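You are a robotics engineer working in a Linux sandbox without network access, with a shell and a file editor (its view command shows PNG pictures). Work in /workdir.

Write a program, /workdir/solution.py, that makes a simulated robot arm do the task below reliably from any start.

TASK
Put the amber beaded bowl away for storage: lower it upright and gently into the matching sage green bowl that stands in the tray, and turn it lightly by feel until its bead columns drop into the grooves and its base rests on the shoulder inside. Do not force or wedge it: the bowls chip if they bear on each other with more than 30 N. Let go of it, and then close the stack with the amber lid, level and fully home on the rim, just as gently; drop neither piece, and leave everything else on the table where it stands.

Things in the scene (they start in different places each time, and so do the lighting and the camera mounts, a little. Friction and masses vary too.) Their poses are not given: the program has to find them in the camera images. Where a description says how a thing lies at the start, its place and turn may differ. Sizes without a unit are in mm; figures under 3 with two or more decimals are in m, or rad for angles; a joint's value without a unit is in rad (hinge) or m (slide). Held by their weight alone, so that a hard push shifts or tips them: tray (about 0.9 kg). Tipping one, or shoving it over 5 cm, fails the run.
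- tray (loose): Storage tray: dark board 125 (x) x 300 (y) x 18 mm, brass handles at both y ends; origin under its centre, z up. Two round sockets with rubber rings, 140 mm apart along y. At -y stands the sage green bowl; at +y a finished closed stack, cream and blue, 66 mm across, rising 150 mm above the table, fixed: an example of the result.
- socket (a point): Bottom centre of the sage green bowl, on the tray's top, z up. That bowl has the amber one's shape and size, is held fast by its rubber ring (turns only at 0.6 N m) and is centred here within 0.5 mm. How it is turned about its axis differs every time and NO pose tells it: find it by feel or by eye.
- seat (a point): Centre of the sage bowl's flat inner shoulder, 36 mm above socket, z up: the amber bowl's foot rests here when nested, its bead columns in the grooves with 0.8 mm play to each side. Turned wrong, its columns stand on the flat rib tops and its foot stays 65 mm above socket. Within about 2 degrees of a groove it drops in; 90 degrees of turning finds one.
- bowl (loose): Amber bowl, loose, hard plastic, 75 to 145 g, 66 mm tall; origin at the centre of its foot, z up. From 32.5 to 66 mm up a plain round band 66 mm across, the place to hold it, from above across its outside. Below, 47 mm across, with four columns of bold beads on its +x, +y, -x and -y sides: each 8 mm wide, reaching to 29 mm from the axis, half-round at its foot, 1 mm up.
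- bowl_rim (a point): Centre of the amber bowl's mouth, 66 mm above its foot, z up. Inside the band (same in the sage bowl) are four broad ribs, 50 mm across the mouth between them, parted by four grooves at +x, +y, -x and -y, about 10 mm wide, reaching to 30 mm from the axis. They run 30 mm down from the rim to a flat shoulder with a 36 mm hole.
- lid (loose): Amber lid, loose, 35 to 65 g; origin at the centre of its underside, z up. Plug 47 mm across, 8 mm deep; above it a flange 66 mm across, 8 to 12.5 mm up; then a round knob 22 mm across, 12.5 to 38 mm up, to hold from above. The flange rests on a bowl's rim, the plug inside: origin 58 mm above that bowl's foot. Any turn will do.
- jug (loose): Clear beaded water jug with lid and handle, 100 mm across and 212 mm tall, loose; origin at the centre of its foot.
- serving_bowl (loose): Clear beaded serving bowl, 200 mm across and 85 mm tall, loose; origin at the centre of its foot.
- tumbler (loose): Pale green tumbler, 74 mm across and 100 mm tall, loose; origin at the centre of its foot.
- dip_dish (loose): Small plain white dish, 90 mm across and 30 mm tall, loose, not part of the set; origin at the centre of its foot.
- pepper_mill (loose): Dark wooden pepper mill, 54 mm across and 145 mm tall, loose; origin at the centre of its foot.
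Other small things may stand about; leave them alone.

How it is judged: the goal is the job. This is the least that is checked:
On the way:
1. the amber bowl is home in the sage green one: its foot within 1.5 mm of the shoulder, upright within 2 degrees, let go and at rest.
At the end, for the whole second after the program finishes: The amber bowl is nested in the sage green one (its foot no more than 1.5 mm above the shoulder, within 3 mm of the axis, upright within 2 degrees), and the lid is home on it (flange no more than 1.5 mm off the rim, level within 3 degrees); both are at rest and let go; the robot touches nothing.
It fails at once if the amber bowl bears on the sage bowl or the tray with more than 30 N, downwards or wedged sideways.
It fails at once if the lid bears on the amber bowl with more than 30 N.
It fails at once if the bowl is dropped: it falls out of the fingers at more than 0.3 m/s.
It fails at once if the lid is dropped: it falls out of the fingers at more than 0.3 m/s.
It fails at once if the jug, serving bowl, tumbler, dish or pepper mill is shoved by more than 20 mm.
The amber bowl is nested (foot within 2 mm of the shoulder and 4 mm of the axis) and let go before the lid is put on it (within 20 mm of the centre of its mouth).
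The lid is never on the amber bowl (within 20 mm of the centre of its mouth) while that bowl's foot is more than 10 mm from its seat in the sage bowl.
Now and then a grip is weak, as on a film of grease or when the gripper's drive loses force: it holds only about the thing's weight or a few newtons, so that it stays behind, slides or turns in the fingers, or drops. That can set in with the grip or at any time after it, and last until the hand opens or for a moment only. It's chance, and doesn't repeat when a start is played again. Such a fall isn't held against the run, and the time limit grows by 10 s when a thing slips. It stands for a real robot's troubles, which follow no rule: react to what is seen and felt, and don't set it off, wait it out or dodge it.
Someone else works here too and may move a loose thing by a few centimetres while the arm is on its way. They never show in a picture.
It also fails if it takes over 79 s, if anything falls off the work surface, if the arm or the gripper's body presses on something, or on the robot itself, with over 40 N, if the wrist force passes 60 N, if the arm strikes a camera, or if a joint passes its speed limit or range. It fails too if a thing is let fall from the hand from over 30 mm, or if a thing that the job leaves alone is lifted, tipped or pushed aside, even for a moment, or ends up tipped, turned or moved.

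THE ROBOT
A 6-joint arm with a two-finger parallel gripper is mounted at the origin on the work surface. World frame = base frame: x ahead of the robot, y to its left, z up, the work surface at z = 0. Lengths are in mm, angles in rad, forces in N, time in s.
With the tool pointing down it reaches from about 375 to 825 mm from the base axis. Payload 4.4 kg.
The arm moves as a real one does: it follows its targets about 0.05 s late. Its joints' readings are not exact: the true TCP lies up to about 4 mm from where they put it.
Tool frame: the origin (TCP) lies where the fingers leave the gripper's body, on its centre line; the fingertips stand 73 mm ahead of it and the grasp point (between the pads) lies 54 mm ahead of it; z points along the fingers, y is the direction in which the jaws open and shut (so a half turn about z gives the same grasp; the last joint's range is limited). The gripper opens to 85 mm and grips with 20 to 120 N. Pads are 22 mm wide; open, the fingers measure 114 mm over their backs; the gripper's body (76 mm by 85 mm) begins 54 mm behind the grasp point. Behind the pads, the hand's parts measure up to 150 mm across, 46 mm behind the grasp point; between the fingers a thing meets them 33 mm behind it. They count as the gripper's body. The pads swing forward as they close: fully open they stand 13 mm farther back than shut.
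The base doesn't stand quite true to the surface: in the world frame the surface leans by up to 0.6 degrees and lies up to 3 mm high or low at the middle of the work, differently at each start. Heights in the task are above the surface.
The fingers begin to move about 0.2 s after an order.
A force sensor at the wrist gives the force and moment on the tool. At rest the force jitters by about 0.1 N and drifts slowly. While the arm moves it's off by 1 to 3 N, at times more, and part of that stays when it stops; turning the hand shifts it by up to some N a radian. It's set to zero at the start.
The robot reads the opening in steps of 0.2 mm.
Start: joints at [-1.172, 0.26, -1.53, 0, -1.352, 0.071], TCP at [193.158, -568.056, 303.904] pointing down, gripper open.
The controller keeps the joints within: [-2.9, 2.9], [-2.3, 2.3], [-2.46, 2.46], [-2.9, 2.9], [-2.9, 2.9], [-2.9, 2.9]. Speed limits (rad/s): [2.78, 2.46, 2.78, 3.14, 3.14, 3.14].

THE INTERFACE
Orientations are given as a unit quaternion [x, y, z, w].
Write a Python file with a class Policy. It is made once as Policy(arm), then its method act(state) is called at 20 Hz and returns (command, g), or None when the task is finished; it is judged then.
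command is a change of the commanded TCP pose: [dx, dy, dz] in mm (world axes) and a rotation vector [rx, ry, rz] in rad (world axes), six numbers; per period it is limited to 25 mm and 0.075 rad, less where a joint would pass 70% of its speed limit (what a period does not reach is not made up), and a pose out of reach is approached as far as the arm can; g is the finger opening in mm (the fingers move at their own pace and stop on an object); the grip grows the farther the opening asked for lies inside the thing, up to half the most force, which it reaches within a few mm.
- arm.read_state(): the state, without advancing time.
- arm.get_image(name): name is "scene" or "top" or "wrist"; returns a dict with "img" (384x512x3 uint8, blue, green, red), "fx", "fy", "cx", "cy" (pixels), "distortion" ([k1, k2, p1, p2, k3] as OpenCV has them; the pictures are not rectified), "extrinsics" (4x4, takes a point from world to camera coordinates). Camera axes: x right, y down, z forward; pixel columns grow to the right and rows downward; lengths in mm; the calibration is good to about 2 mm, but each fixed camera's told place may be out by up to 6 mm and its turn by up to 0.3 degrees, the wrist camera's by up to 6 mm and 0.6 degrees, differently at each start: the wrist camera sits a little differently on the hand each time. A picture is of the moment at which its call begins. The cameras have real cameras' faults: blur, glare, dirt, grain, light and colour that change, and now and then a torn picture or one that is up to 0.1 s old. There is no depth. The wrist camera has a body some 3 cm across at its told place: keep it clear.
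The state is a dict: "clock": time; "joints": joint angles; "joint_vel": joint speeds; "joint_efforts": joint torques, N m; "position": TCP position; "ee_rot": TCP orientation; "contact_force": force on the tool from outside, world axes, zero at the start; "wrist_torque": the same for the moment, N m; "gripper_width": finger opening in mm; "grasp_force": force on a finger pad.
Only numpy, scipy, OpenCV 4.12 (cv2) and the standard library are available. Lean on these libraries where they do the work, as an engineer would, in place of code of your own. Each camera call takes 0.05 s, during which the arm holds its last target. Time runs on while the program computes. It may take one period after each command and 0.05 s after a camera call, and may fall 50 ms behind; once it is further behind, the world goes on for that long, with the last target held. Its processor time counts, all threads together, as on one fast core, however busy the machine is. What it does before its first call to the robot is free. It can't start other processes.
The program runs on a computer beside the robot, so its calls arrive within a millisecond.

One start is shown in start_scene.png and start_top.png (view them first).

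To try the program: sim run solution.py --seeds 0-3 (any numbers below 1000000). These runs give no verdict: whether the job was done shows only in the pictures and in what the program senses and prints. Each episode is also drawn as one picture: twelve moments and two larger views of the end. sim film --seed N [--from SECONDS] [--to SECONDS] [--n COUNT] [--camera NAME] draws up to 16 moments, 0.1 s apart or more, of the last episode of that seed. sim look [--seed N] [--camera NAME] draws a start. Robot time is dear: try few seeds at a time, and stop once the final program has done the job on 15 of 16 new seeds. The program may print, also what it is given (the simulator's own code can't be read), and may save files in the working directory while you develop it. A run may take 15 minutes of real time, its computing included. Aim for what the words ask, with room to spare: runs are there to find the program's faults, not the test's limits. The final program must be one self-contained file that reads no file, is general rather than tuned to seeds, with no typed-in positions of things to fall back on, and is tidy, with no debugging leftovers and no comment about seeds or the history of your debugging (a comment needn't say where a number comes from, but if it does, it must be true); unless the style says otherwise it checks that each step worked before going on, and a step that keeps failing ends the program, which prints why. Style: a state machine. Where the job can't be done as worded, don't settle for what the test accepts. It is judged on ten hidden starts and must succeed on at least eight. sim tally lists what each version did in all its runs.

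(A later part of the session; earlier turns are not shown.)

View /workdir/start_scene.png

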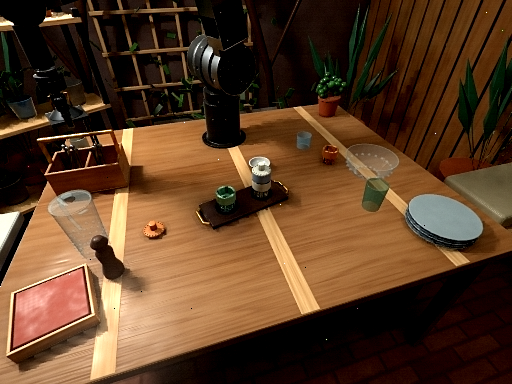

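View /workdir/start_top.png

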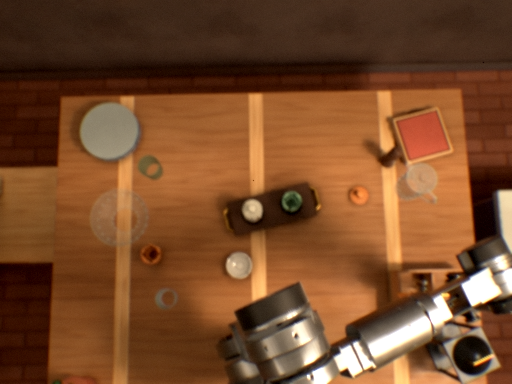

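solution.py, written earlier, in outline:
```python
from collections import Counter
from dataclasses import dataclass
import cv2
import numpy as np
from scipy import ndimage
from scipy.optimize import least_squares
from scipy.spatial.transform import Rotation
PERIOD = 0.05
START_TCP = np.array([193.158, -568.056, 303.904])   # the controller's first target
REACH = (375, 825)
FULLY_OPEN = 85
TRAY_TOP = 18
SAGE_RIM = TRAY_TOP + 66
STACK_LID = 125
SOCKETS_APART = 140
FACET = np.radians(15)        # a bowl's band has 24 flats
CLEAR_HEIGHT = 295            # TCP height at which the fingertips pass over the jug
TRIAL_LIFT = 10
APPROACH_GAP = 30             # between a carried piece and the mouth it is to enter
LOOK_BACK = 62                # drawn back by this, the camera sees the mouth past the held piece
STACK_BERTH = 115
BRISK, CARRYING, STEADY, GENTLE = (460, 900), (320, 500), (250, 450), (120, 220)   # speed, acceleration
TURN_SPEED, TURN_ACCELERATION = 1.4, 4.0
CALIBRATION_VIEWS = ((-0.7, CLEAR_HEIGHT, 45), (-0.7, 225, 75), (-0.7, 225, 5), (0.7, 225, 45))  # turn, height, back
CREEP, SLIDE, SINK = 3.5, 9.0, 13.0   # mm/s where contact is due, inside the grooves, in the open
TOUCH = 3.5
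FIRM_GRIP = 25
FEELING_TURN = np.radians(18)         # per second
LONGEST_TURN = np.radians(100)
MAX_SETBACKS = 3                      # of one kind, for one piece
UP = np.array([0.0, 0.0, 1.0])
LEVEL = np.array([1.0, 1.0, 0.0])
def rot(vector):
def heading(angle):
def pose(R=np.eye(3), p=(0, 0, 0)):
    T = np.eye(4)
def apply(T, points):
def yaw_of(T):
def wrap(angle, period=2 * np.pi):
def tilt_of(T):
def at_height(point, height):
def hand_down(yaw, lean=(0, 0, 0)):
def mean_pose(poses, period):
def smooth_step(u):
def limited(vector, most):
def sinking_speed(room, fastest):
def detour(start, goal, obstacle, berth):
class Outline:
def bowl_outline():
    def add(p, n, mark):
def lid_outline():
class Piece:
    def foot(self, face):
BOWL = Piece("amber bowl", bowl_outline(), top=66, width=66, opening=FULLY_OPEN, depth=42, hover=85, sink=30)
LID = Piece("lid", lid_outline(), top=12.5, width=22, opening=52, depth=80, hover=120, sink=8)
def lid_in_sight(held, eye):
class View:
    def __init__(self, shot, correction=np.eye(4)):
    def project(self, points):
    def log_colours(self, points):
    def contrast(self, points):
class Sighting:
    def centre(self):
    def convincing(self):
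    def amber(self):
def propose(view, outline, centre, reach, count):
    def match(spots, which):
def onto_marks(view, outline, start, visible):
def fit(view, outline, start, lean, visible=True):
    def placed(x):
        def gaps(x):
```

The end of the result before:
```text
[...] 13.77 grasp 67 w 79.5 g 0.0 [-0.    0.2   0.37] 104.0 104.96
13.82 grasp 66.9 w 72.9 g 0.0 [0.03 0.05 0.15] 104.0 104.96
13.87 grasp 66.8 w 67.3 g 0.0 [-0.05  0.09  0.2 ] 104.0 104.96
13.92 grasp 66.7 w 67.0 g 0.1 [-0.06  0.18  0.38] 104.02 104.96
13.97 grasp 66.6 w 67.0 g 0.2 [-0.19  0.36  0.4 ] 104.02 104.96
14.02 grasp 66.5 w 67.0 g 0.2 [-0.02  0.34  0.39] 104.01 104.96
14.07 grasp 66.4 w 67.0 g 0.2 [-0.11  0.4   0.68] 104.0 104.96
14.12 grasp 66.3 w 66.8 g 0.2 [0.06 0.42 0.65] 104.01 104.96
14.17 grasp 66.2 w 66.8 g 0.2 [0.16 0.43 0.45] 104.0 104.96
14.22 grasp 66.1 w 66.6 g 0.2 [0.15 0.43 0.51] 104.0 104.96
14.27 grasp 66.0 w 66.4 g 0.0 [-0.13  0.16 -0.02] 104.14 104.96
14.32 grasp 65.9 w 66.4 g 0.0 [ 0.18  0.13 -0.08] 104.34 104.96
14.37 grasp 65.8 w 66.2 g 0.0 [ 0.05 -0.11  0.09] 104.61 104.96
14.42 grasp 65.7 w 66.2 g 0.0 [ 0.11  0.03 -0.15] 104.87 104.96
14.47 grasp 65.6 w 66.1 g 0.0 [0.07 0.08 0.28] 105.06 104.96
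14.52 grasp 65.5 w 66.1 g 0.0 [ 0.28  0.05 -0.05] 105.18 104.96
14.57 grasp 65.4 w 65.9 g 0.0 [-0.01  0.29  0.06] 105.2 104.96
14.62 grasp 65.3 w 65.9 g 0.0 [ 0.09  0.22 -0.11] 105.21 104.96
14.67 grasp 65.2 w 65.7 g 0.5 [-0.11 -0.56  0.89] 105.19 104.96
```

```bash
cd /workdir; cat > dev/t12.py <<'E'
import sys,pickle; sys.path.insert(0,'.')
from solution import *
R=[]
for k in list(range(2,17)):
    d=pickle.load(open('data/run_%s.pkl'%k,'rb'))
    st,w=d['shots'][0][1:]; mount=np.linalg.inv(pose(Rotation.from_quat(st['ee_rot']).as_matrix(),st['position']))@np.linalg.inv(w['extrinsics'])
    last=None
    for tag,t,shot,corr,isb,P,sup,mk,col,tg in d['N']:
        if tag=='approach' and sup>.7: seen=P
        if isb and tag=='lift-held' and last!=tag:
            hand=np.linalg.inv(mount@shot['extrinsics']); v=View(shot,corr)
            s=fit(v,BOWL.outline,P,.005,v.project(apply(P,BOWL.outline.points))[:,1]<325)
            L=[l[0] for l in d['L'] if t-2<l[0]['clock']<t]; g=np.array([a['grasp_force'] for a in L]); w=np.array([a['gripper_width'] for a in L])
            R.append((np.degrees(wrap(yaw_of(np.linalg.inv(hand)@seen),np.pi/2)),np.degrees(wrap(yaw_of(np.linalg.inv(hand)@s.pose),np.pi/2)),w[np.argmax(g>2)],w[g.argmax()],k))
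        last=tag
for r in sorted(R,key=lambda r:abs(r[1])): print(np.round(r,1))
E
python3 dev/t12.py
```

```text
[-0.  -0.1 65.5 64.4 16. ]
[-7.5 -7.6 66.6 64.8  5. ]
[22.5 22.5 65.5 64.4  6. ]
[-22.4 -22.7  65.5  64.4   4. ]
[-22.8 -22.8  65.5  64.6   8. ]
[30.  23.1 66.6 64.2 15. ]
[-37.5 -36.9  66.6  64.8   7. ]
[37.6 37.4 66.6 64.8 10. ]
[37.4 37.5 66.6 64.8  3. ]
[-37.4 -37.6  66.6  64.6  12. ]
[-37.6 -37.8  66.6  65.    2. ]
[37.4 37.8 66.6 64.8 11. ]
[37.6 44.4 66.6 64.4 11. ]
[44.9 44.6 65.7 64.4 14. ]
[-37.6 -44.7  66.6  64.8   7. ]
[37.6 44.8 66.6 64.8  7. ]
[-45.  -44.9  65.7  64.6  13. ]
```

```bash
cd /workdir; sed -i "s/^FACET = .*/FACET = np.radians(22.5)      # the pads settle on flats of a bowl's band at these steps from a groove/" solution.py; sed -n '1,60p' solution.py; echo ......; sed -n '/^class Setback/,$p' solution.py
```

```text
"""Nest the amber bowl in the sage one and close the stack with the lid.

The overhead camera gives rough places. The wrist camera, calibrated on the sage bowl at every
start, gives exact ones, the turn of the grooves included. Each piece then creeps down under the
watch of the force sensor; if the bowl's columns stand on the ribs, it is turned by feel.

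States, for the bowl and then for the lid:
    survey > calibrate > search > approach > grasp > lift > carry > aim > lower > assess > release > check
and, when a step has not worked: turn, withdraw, relocate, set_back_down, put_down, recover.

Lengths are in mm, angles in rad, forces in N.
"""
from collections import Counter
from dataclasses import dataclass

import cv2
import numpy as np
from scipy import ndimage
from scipy.optimize import least_squares
from scipy.spatial.transform import Rotation

cv2.setNumThreads(1)

# The robot
PERIOD = 0.05
START_TCP = np.array([193.158, -568.056, 303.904])   # the controller's first target
REACH = (375, 825)
FULLY_OPEN = 85

# The tray
TRAY_TOP = 18
SAGE_RIM = TRAY_TOP + 66
STACK_LID = 125
SOCKETS_APART = 140
FACET = np.radians(22.5)      # the pads settle on flats of a bowl's band at these steps from a groove

# Moving
CLEAR_HEIGHT = 295            # TCP height at which the fingertips pass over the jug
TRIAL_LIFT = 10
APPROACH_GAP = 30             # between a carried piece and the mouth it is to enter
LOOK_BACK = 62                # drawn back by this, the camera sees the mouth past the held piece
STACK_BERTH = 115
BRISK, CARRYING, STEADY, GENTLE = (460, 900), (320, 500), (250, 450), (120, 220)   # speed, acceleration
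TURN_SPEED, TURN_ACCELERATION = 1.4, 4.0
CALIBRATION_VIEWS = ((-0.7, CLEAR_HEIGHT, 45), (-0.7, 225, 75), (-0.7, 225, 5), (0.7, 225, 45))  # turn, height, back

# Feeling
CREEP, SLIDE, SINK = 3.5, 9.0, 13.0   # mm/s where contact is due, inside the grooves, in the open
TOUCH = 3.5
FIRM_GRIP = 25
FEELING_TURN = np.radians(18)         # per second
LONGEST_TURN = np.radians(100)
MAX_SETBACKS = 3                      # of one kind, for one piece

UP = np.array([0.0, 0.0, 1.0])
LEVEL = np.array([1.0, 1.0, 0.0])


# ---------------------------------------------------------------- geometry

......
class Setback(Exception):
    """A step did not work; the machine goes on in the state given, or stops if that is None."""

    def __init__(self, state, reason):
        super().__init__(reason)
        self.state = state


class Policy:
    """Each state is a generator that yields one command per period and returns the next state."""

    def __init__(self, arm):
        self.arm = arm
        self.state = None
        self.running = self.survey()
        self.setbacks = Counter()

        self.sent = None                # the pose last commanded
        self.place, self.yaw = None, None
        self.lean, self.wanted_lean = np.zeros(3), np.zeros(3)
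        self.opening = FULLY_OPEN

        self.mount = None               # the wrist camera's told pose on the hand
        self.correction = np.eye(4)     # from its told pose to its true one
        self.palm_row = None
        self.overhead = None
        self.guesses = []               # where to look for what is wanted next
        self.known = []                 # where pieces have been found
        self.tray = None                # direction from the sage bowl to the finished stack
        self.square = None              # hand yaw square to the tray
        self.mouth = None               # pose of the rim that the piece goes into

        self.piece = BOWL
        self.seen = None                # its latest sighting, standing free
        self.spot = None                # where it stood on the table
        self.held = None                # pose of its top face in the tool frame
        self.holding = False
        self.disturbed = False          # it may no longer be as upright as it was gripped
        self.calm = np.zeros(6)         # the force sensor's reading without contact
        self.contact = None             # force and moment that ended the last descent, if any
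        self.turned, self.turning = 0.0, 1.0

    def act(self, state):
        self.state = state
        while True:
            try:
                return next(self.running), self.opening
            except StopIteration as finished:
                following = finished.value
            except Setback as setback:
                following, reason = setback.state, str(setback)
                self.setbacks[self.piece.name, reason] += 1
                if following is None or self.setbacks[self.piece.name, reason] > MAX_SETBACKS:
                    following, reason = None, f"giving up: {reason}"
                self.say(reason)
            if following is None:
                return None
            self.running = following()

    def say(self, text):
        print(f"{self.state['clock']:5.1f} s  {text}")

    # Moving and feeling

    def hand(self):
        return pose(Rotation.from_quat(self.state["ee_rot"]).as_matrix(), self.state["position"])

    def wrench(self):
        return np.r_[self.state["contact_force"], self.state["wrist_torque"]]

    def depth(self):
        """How far the held piece's foot is below the rim of the mouth."""
        return self.mouth[2, 3] - self.piece.foot(self.hand() @ self.held)[2]

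    def foot_offset(self, yaw):
        """From the TCP to the held piece's foot, at a hand yaw."""
        return self.piece.foot(pose(hand_down(yaw, self.wanted_lean)) @ self.held)

    def tick(self):
        """One period's command towards the wanted place, yaw and lean."""
        self.lean = self.lean + limited(self.wanted_lean - self.lean, 0.012)
        shift = limited(self.place - self.sent[:3, 3], 24.5)
        turn = limited(Rotation.from_matrix(hand_down(self.yaw, self.lean) @ self.sent[:3, :3].T).as_rotvec(), 0.074)
        self.sent = pose(rot(turn) @ self.sent[:3, :3], self.sent[:3, 3] + shift)
        yield np.r_[shift, turn]
        self.disturbed |= self.state["grasp_force"] < FIRM_GRIP
        if self.holding and self.state["gripper_width"] < self.piece.width - 6:
            self.holding = False
            raise Setback(self.recover, f"the {self.piece.name} has left the fingers")

    def wait(self, seconds):
        for _ in range(round(seconds / PERIOD)):
            yield from self.tick()

    def settle(self):
        yield from self.wait(0.1)
        for _ in range(12):
            if np.abs(self.state["joint_vel"]).max() < 0.012:
                return
            yield from self.tick()

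    def stop_sinking(self):
        """Take back the servo's lead, so that it does not go on pressing."""
        self.place = at_height(self.place, self.state["position"][2] + 0.3)

    def glide(self, *legs, guard=None):
        """Minimum-jerk legs (place, yaw, pace), each begun as the one before dies away.

        Returns False if it stopped because the force changed by more than guard.
        """
        start = np.r_[self.place, self.yaw]
        plan, last, end = [], start, 0.0
        for place, yaw, (speed, acceleration) in legs:
            change = np.r_[place, yaw] - last
            distance = np.linalg.norm(change[:3])
            swing = np.arctan2(place[1], place[0]) - np.arctan2(last[1], last[0])
            turn = max(abs(change[3]), 0.8 * abs(change[3] - swing))      # of the hand, and of its last joint
            if distance < 0.05 and turn < 1e-3:
                continue
            time = max(1.875 * distance / speed, np.sqrt(5.8 * distance / acceleration),
                       1.875 * turn / TURN_SPEED, np.sqrt(5.8 * turn / TURN_ACCELERATION), 0.3)
            begin = end - (0.35 * min(time, plan[-1][2]) if plan else 0)
            plan.append((change, begin, time))
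            last, end = last + change, begin + time
        before = self.state["contact_force"].copy()
        for t in np.arange(PERIOD, end + PERIOD, PERIOD):
            now = start + sum(change * smooth_step((t - begin) / time) for change, begin, time in plan)
            self.place, self.yaw = now[:3], now[3]
            yield from self.tick()
            if guard and np.linalg.norm(self.state["contact_force"] - before) > guard:
                self.place = self.state["position"] + 3 * UP
                return False
        return True

    def fly(self, place, yaw):
        """Take the empty hand to a high place, rising clear of everything first."""
        yield from self.glide((at_height(self.place, CLEAR_HEIGHT), self.yaw, BRISK), (place, yaw, BRISK))
        yield from self.settle()

    def lookout(self, target, yaw, height, back):
        """The hand's place for looking at a target, drawn back so that the camera is nearer above it."""
        place = at_height(target, height) - back * heading(yaw)
        radius = np.hypot(*place[:2])
        place[:2] *= np.clip(radius, REACH[0] + 5, REACH[1] - 20) / radius
        return place

    def let_go(self):
        """Open the fingers and rise to just above the piece."""
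        piece = self.piece
        self.holding = False
        self.opening = piece.opening
        for _ in range(40):
            yield from self.tick()
            if self.state["gripper_width"] > piece.width + 12:
                break
        else:
            raise Setback(None, "the fingers do not open")
        yield from self.glide((self.place + (piece.hover - piece.depth) * UP, self.yaw, STEADY))
        self.wanted_lean = np.zeros(3)
        yield from self.settle()

    # Seeing

    def wrist_view(self):
        view = View(self.arm.get_image("wrist"), self.correction)
        self.state = self.arm.read_state()
        return view

    def find(self, outline, guess, reach, sage=False, heights=None, lean=0.005, tries=3):
        """The best sighting, by the wrist camera, of an amber (or the sage) piece near guess, or None."""
        for _ in range(tries):
            view = self.wrist_view()
            sightings = [fit(view, outline, start, lean) for height in heights or [guess[2]]
                         for start in propose(view, outline, at_height(guess, height), reach, 2)]
            sightings = [seen for seen in sightings if seen.convincing and seen.amber != sage]
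            if outline is LID.outline:
                sightings = [seen for seen in sightings if np.linalg.norm((seen.centre - self.stack()) * LEVEL) > 40]
            if sightings:
                return max(sightings, key=lambda seen: seen.support)
        return None

    def fit_held(self, view, start, lean):
        """A sighting of the held piece, sought from a pose in the tool frame, and the pose found in that frame."""
        hand = np.linalg.inv(self.mount @ view.shot["extrinsics"])      # at the moment of the picture
        visible = view.project(apply(hand @ start, self.piece.outline.points))[:, 1] < self.palm_row - 5
        if self.piece is LID:
            visible &= lid_in_sight(start, (self.mount @ self.correction)[:3, 3])
        seen = fit(view, self.piece.outline, hand @ start, lean, visible)
        return seen, np.linalg.inv(hand) @ seen.pose

    def foot_shift(self, one, other):
        return np.linalg.norm(self.piece.foot(one) - self.piece.foot(other))

    def still_held(self, view):
        """The held pose in a picture, if that is much as it was, or else None."""
        seen, held = self.fit_held(view, self.held, 0.012 if self.disturbed else 0.003)
        turn = wrap(yaw_of(np.linalg.inv(self.held) @ held), self.piece.outline.period)
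        same = self.foot_shift(held, self.held) < 1.7 and (abs(turn) < 0.035 or self.piece is LID)
        return held if same and seen.support > 0.5 else None

    def refind_held(self, view):
        """The held pose in a picture, after a slide along the fingers or a swing about the pads, or None."""
        seen, held = self.fit_held(view, self.held, 0.05)
        if seen.support < 0.75:
            pads = pose(p=(0, 0, 58))
            starts = [pads @ pose(rot([0, swing, 0])) @ np.linalg.inv(pads) @ pose(p=slide * UP) @ self.held
                      for slide in range(-8, 21, 4) for swing in (-0.24, -0.12, 0, 0.12, 0.24)]
            fits = [(seen, held)] + [self.fit_held(view, start, 0.1) for start in starts]
            seen, held = self.fit_held(view, max(fits, key=lambda f: f[0].support)[1], 0.05)
        return held if seen.convincing else None

    def measure_held(self):
        """Update the held pose from two pictures that agree. Returns how far the foot has moved, or None."""
        before, last = self.held, None
        for attempt in range(6):
            view = self.wrist_view()
            held = self.still_held(view)
            if held is not None and last is not None:
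                self.held = mean_pose([last, held], self.piece.outline.period)
                return self.foot_shift(self.held, before)
            if held is None and attempt % 2 == 1:
                held, self.disturbed = self.refind_held(view), True
                self.held = self.held if held is None else held
            last = held
        self.held = before
        return None

    def level_held(self):
        """Measure the held piece before it goes in, and lean the hand if it has tilted in the fingers."""
        piece = self.piece
        if self.measure_held() is None or self.held[2, 3] < piece.depth - 5 or tilt_of(self.held) > 0.25:
            raise Setback(self.put_down, f"the {piece.name} has slipped too far in the fingers")
        tilted = tilt_of(self.held) > np.radians(1.8)
        self.wanted_lean = np.cross(self.held[:3, 2], -UP) * tilted

    # Choosing

    def home(self):
        """Where the piece's top face belongs."""
        return self.mouth[:3, 3] + (self.piece.top - self.piece.sink) * UP

    def stack(self):
        return self.mouth[:3, 3] + SOCKETS_APART * heading(self.tray)

    def tray_places(self):
        return [self.mouth[:3, 3] + d * heading(self.tray) for d in (-40, 30, 110, 180)]

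    def sweep(self):
        """Places from which to search the arm's whole reach, when the likely ones are empty."""
        return [at_height(r * heading(a), self.piece.top) for r in (520, 720) for a in (-0.6, 0.6, 0)]

    def grasp_yaw(self, place):
        """A yaw near the tray's square one that keeps the fingers' backs away from other things."""
        yaws = self.square + np.radians(np.arange(-80, 81, 5.0))
        return yaws[(self.overhead.crowding(place, yaws) + 0.08 * (yaws - self.square) ** 2).argmin()]

    def mating_yaw(self, near):
        """The hand yaw, near the one given, at which the held piece fits the mouth."""
        if self.piece is LID:
            return near
        turn = yaw_of(pose(hand_down(near, self.wanted_lean)) @ self.held)
        return near + wrap(yaw_of(self.mouth) - turn, BOWL.outline.period)

    def aiming_place(self, yaw):
        """Where the hand sees both the held piece and the mouth."""
        height = self.mouth[2, 3] + APPROACH_GAP - self.foot_offset(yaw)[2]
< truncated lines 328-361 >
...IEWS:
            yaw = self.square + turn
            place = self.lookout(guess, yaw, height, back)
            if sightings:
                yield from self.glide((place, yaw, STEADY))
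                yield from self.settle()
            else:
                yield from self.fly(place, yaw)
            seen = self.find(BOWL.outline, guess, 70 if sightings else 110, sage=True)
            if seen is None:
                if not sightings:
                    self.guesses.append(self.guesses.pop(0))
                raise Setback(self.calibrate, "the sage bowl is not where it was expected")
            if sightings and np.linalg.norm((seen.centre - guess) * LEVEL) > 14:
                sightings.clear()
            sightings.append(seen)
            self.mouth = seen.pose
            guess = self.guesses[0] = seen.centre
        change, rim, misfit = hand_eye(sightings)
        if misfit > 0.6 or len(sightings) < 3:
            raise Setback(self.calibrate, "the views of the sage bowl disagree")
        self.correction, self.mouth = change, rim
        self.palm_row = palm_row([seen.view for seen in sightings])
        self.guesses = self.overhead.amber_bowls(self.tray_places()) + self.sweep()
        return self.search

    def search(self):
        """Go through the likely places, at a safe height, until the piece is seen."""
        piece = self.piece
        while self.guesses:
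            guess = self.guesses.pop(0)
            yaw = self.grasp_yaw(guess)
            yield from self.fly(self.lookout(guess, yaw, CLEAR_HEIGHT, 30), yaw)
            self.seen = self.find(piece.outline, at_height(guess, piece.top), 170, tries=2)
            if self.seen:
                self.spot = self.seen.centre
                self.known.append(self.spot)
                return self.approach
        raise Setback(None, f"the {piece.name} is nowhere to be seen standing upright")

    def approach(self):
        """Hover just above the piece until it is seen centred under the fingers."""
        piece = self.piece
        self.opening = piece.opening
        for _ in range(4):
            centre = self.seen.centre
            if not REACH[0] - 25 < np.hypot(*centre[:2]) < REACH[1]:
                raise Setback(None, f"the {piece.name} is out of reach")
            yaw = self.grasp_yaw(centre)
            if piece is BOWL:
                yaw += wrap(yaw_of(self.seen.pose) - yaw, FACET)      # pads on two flats
            legs = [(centre + piece.hover * UP, yaw, STEADY)]
            if np.linalg.norm((centre - self.place) * LEVEL) > 70:
                legs.insert(0, (at_height(centre, self.place[2]), yaw, STEADY))
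            yield from self.glide(*legs)
            yield from self.settle()
            self.seen = self.find(piece.outline, centre, 70) or self.find(piece.outline, centre, 70, lean=0.2)
            if self.seen is None:
                raise Setback(self.recover, f"lost sight of the {piece.name}")
            if np.linalg.norm((self.seen.centre - centre) * LEVEL) < 4:
                return self.grasp
        raise Setback(self.recover, f"the {piece.name} does not stay put")

    def grasp(self):
        """Close lightly: under a full grip the pads swing forward and would press the piece down."""
        piece = self.piece
        if not (yield from self.glide((self.seen.centre + piece.depth * UP, self.yaw, GENTLE), guard=7)):
            raise Setback(self.recover, f"touched something on the way down to the {piece.name}")
        self.opening = piece.width + 1
        yield from self.wait(0.3)
        while self.state["grasp_force"] < 1 and self.opening > piece.width - 2:
            self.opening -= 0.1
            yield from self.tick()
        if abs(self.state["gripper_width"] - piece.width) > 3:
            raise Setback(self.recover, f"the fingers did not close on the {piece.name}")
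        self.held = np.linalg.inv(self.hand()) @ self.seen.pose
        self.held[1, 3] = 0
        if self.seen.centre[2] < piece.top + 10:
            self.spot = self.seen.centre
        return self.lift

    def lift(self):
        """Tighten the grip while lifting a little, and see that the piece has come along."""
        piece = self.piece
        self.holding = True
        start, light = self.place, self.opening
        for t in np.arange(PERIOD, 0.8, PERIOD):
            self.place = start + TRIAL_LIFT * smooth_step(t / 0.45) * UP
            self.opening = light + (piece.width - 8 - light) * smooth_step((t - 0.1) / 0.5)
            yield from self.tick()
        yield from self.wait(0.1)
        self.disturbed = False
        moved = self.measure_held()
        if moved is None or moved > 3.5 or self.state["grasp_force"] < FIRM_GRIP:
            raise Setback(self.set_back_down, f"the grip on the {piece.name} is weak")
        self.turned = 0.0
        return self.carry

    def carry(self):
        yaw = self.mating_yaw(self.square)
        yield from self.glide(*self.carrying_legs(self.aiming_place(yaw), yaw))
        yield from self.settle()
        return self.aim

    def aim(self):
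        """See the held piece and the mouth through the same camera, so that its errors cancel."""
        self.level_held()
        expected = self.mouth[:3, 3]
        sightings = [self.find(BOWL.outline, expected, 70, sage=self.piece is BOWL, tries=2) for _ in range(2)]
        if not all(sightings) or np.linalg.norm((sightings[0].centre - sightings[1].centre) * LEVEL) > 0.7:
            raise Setback(self.relocate, "the bowl in the tray is not clear to see")
        rim = mean_pose([seen.pose for seen in sightings], BOWL.outline.period)
        self.mouth = pose(rot(yaw_of(rim) * UP), at_height(rim[:3, 3], (rim[2, 3] + expected[2]) / 2))
        if np.linalg.norm(self.mouth[:3, 3] - expected) > 10:
            raise Setback(self.carry, "the tray has been moved")
        yield from self.tick()
        return self.lower

    def lower(self):
        """Sink into the mouth until the piece meets something or shifts in the fingers.

        The joints stick whenever they stop or reverse, so this is one unbroken, slowing descent.
        """
        piece = self.piece
        yaw, foot = self.yaw, self.place + self.foot_offset(self.yaw)
        axis = foot * LEVEL
        if self.depth() < -APPROACH_GAP / 2:
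            yaw, axis = self.mating_yaw(self.yaw), self.mouth[:3, 3] * LEVEL
        aside, turned, height = foot * LEVEL - axis, self.yaw - yaw, foot[2]
        crossing = 0.6 + 0.013 * np.linalg.norm(aside)       # seconds to come over the mouth
        began = then = glimpsed = self.state["clock"]
        readings, doubts = [], 0
        self.contact = None
        while doubts < 2:
            wary = doubts or self.state["grasp_force"] < FIRM_GRIP
            if self.state["clock"] - glimpsed > (0.09 if wary else 0.45):
                doubts = doubts + 1 if self.still_held(self.wrist_view()) is None else 0
                glimpsed = self.state["clock"]
            depth = self.depth()
            if depth < -3:
                readings.append(self.wrench())
                self.calm = np.median(readings[-12:], 0)
            wrench = self.wrench() - self.calm
            if wrench[2] > TOUCH or np.linalg.norm(wrench[:3]) > 2 * TOUCH:
                self.contact = wrench
                break
            if depth > piece.sink + 3:
                break

            ordered = self.mouth[2, 3] - height        # the depth that a stuck arm will catch up to
            if depth < 0:
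                speed = sinking_speed(-2 - ordered, SINK)
            else:
                speed = sinking_speed(min(depth - 4, piece.sink - 3 - ordered), SLIDE)
                side, twist = wrench[:3] * LEVEL, wrench[5]          # give way to both
                axis = axis + limited(0.4 * (side - limited(side, 1.2)), 1.0) * PERIOD
                yaw += limited(1.2 * (twist - limited(twist, 0.03)), 0.15) * PERIOD
            now = self.state["clock"] + PERIOD
            height -= speed * min(now - then, 2 * PERIOD)
            then = now
            left = 1 - smooth_step((now - began) / crossing)
            self.yaw = yaw + left * turned
            self.place = at_height(axis + left * aside, height) - self.foot_offset(self.yaw)
            yield from self.tick()
        self.stop_sinking()
        yield from self.wait(0.15)
        return self.assess

    def assess(self):
        """Decide what the piece has met: its seat, the ribs or something else."""
        piece = self.piece
        moved = self.measure_held()
        depth, touching = self.depth(), self.contact is not None
        yield from self.tick()
        if depth > piece.sink - (2 if touching else 0.5):
            return self.release
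        if moved is None:
            raise Setback(self.withdraw, f"cannot make out the {piece.name} in the fingers")
        if not touching and depth > 4:
            raise Setback(self.lower, f"the {piece.name} has slid in the fingers on its way in")
        if not touching or moved > 1.7:
            raise Setback(self.withdraw, f"the {piece.name} has shifted in the fingers")
        if piece is BOWL and -1 < depth < 7 and self.turned < LONGEST_TURN:
            return self.turn
        raise Setback(self.withdraw, f"the {piece.name} is blocked short of its seat")

    def turn(self):
        """The columns stand on the ribs: turn the bowl under a light load until the load falls away."""
        if self.turned == 0:
            self.say("the columns stand on the ribs: turning by feel")
        if abs(self.contact[5]) > 0.04:           # a column on a groove's edge twists the bowl towards the groove
            self.turning = np.sign(self.contact[5])
        foot = self.place + self.foot_offset(self.yaw)
        unloaded = 0
        while unloaded < 2 and self.turned < LONGEST_TURN:
            load = (self.wrench() - self.calm)[2]
            unloaded = unloaded + 1 if load < 1.5 else 0
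            if load > 12:
                foot[2] += 0.15
            else:
                foot[2] = min(foot[2], self.mouth[2, 3] - self.depth() + 0.1)
                self.yaw += self.turning * FEELING_TURN * PERIOD
                self.turned += FEELING_TURN * PERIOD
            self.place = foot - self.foot_offset(self.yaw)
            yield from self.tick()
        return self.lower

    def release(self):
        yield from self.let_go()
        return self.check

    def check(self):
        """See that the piece, let go, sits level and as deep as it should."""
        piece = self.piece
        home = self.home()
        for _ in range(3):
            self.seen = self.find(piece.outline, home, 40, heights=[home[2], home[2] + piece.sink], lean=0.01)
            yield from self.tick()
            if self.seen is None:
                raise Setback(self.recover, f"the {piece.name} is not to be seen in its place")
            off = self.seen.centre - home
            if off[2] < 2 and np.linalg.norm(off * LEVEL) < 4 and tilt_of(self.seen.pose) < 0.05:
                break
        else:
            raise Setback(self.approach, f"the {piece.name} is not home")
        self.say(f"the {piece.name} is home")
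        if piece is LID:
            return None
        self.piece, self.mouth = LID, pose(rot(yaw_of(self.seen.pose) * UP), at_height(self.seen.centre, home[2]))
        self.guesses = self.overhead.amber_lids(self.tray_places() + self.known) + self.sweep()
        return self.search

    # The states for setbacks

    def withdraw(self):
        """Draw the piece straight up, to aim afresh; the mouth is looked at again if it may have been touched."""
        touched = self.contact is not None or self.depth() > -2
        yield from self.glide((self.place + max(self.depth() + APPROACH_GAP, 0) * UP, self.yaw, GENTLE))
        self.turned, self.disturbed = 0.0, True
        if touched:
            return self.carry
        self.level_held()
        return self.lower

    def relocate(self):
        """Look for the mouth from higher up and farther back."""
        expected = self.mouth[:3, 3]
        yield from self.glide((self.lookout(expected, self.yaw, self.place[2] + 50, LOOK_BACK + 40), self.yaw, STEADY))
        yield from self.settle()
        seen = self.find(BOWL.outline, expected, 110, sage=self.piece is BOWL)
        if seen:
            self.mouth = pose(rot(yaw_of(seen.pose) * UP), at_height(seen.centre, expected[2]))
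        return self.carry

    def put_down(self):
        """Take a badly held piece back to where it stood, to grip it anew."""
        piece = self.piece
        self.wanted_lean = limited(np.cross(self.held[:3, 2], -UP), 0.35)
        yaw = self.grasp_yaw(self.spot)
        above = at_height(self.spot - self.foot_offset(yaw), self.place[2] + 10)
        low = at_height(above, self.spot[2] - piece.top + 25 - self.foot_offset(yaw)[2])
        yield from self.glide(*self.carrying_legs(above, yaw), (low, yaw, STEADY))
        yield from self.settle()
        self.measure_held()
        yield from self.set_on(self.spot[2] - piece.top)
        return self.recover

    def set_back_down(self):
        """Undo the trial lift, to grip anew."""
        yield from self.set_on(self.seen.centre[2] - self.piece.top)
        self.seen = self.find(self.piece.outline, self.seen.centre, 50)
        return self.approach if self.seen else self.recover

    def set_on(self, level):
        """Lower the held piece until it touches, or all but touches, the level given, and let go."""
        before = self.state["contact_force"][2]
        while self.state["contact_force"][2] - before < TOUCH:
            gap = self.piece.foot(self.hand() @ self.held)[2] - level
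            if gap < 0.7:
                break
            self.place = self.place - sinking_speed(gap - 3, SINK) * PERIOD * UP
            yield from self.tick()
        self.stop_sinking()
        yield from self.let_go()

    def recover(self):
        """Rise, and find where the piece has got to: on the table, on the tray, or on or in the mouth."""
        piece = self.piece
        self.holding = False
        self.wanted_lean = np.zeros(3)
        below = self.state["position"].copy()
        self.opening = piece.opening
        yield from self.wait(0.4)
        yield from self.fly(self.lookout(below, self.yaw, CLEAR_HEIGHT, 30), self.yaw)
        home = self.home()
        heights = [piece.top, piece.top + TRAY_TOP, home[2], home[2] + piece.sink]
        self.seen = (self.find(piece.outline, below, 170, heights=heights, tries=1)
                     or self.find(piece.outline, below, 170, heights=heights, lean=0.2, tries=1))
        if self.seen is None:
            self.guesses = [self.spot] + self.sweep()
            return self.search
        if np.linalg.norm(self.seen.centre - home) < 4:
            yield from self.glide((home + piece.hover * UP, self.yaw, STEADY))
            yield from self.settle()
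            return self.check
        return self.approach
```

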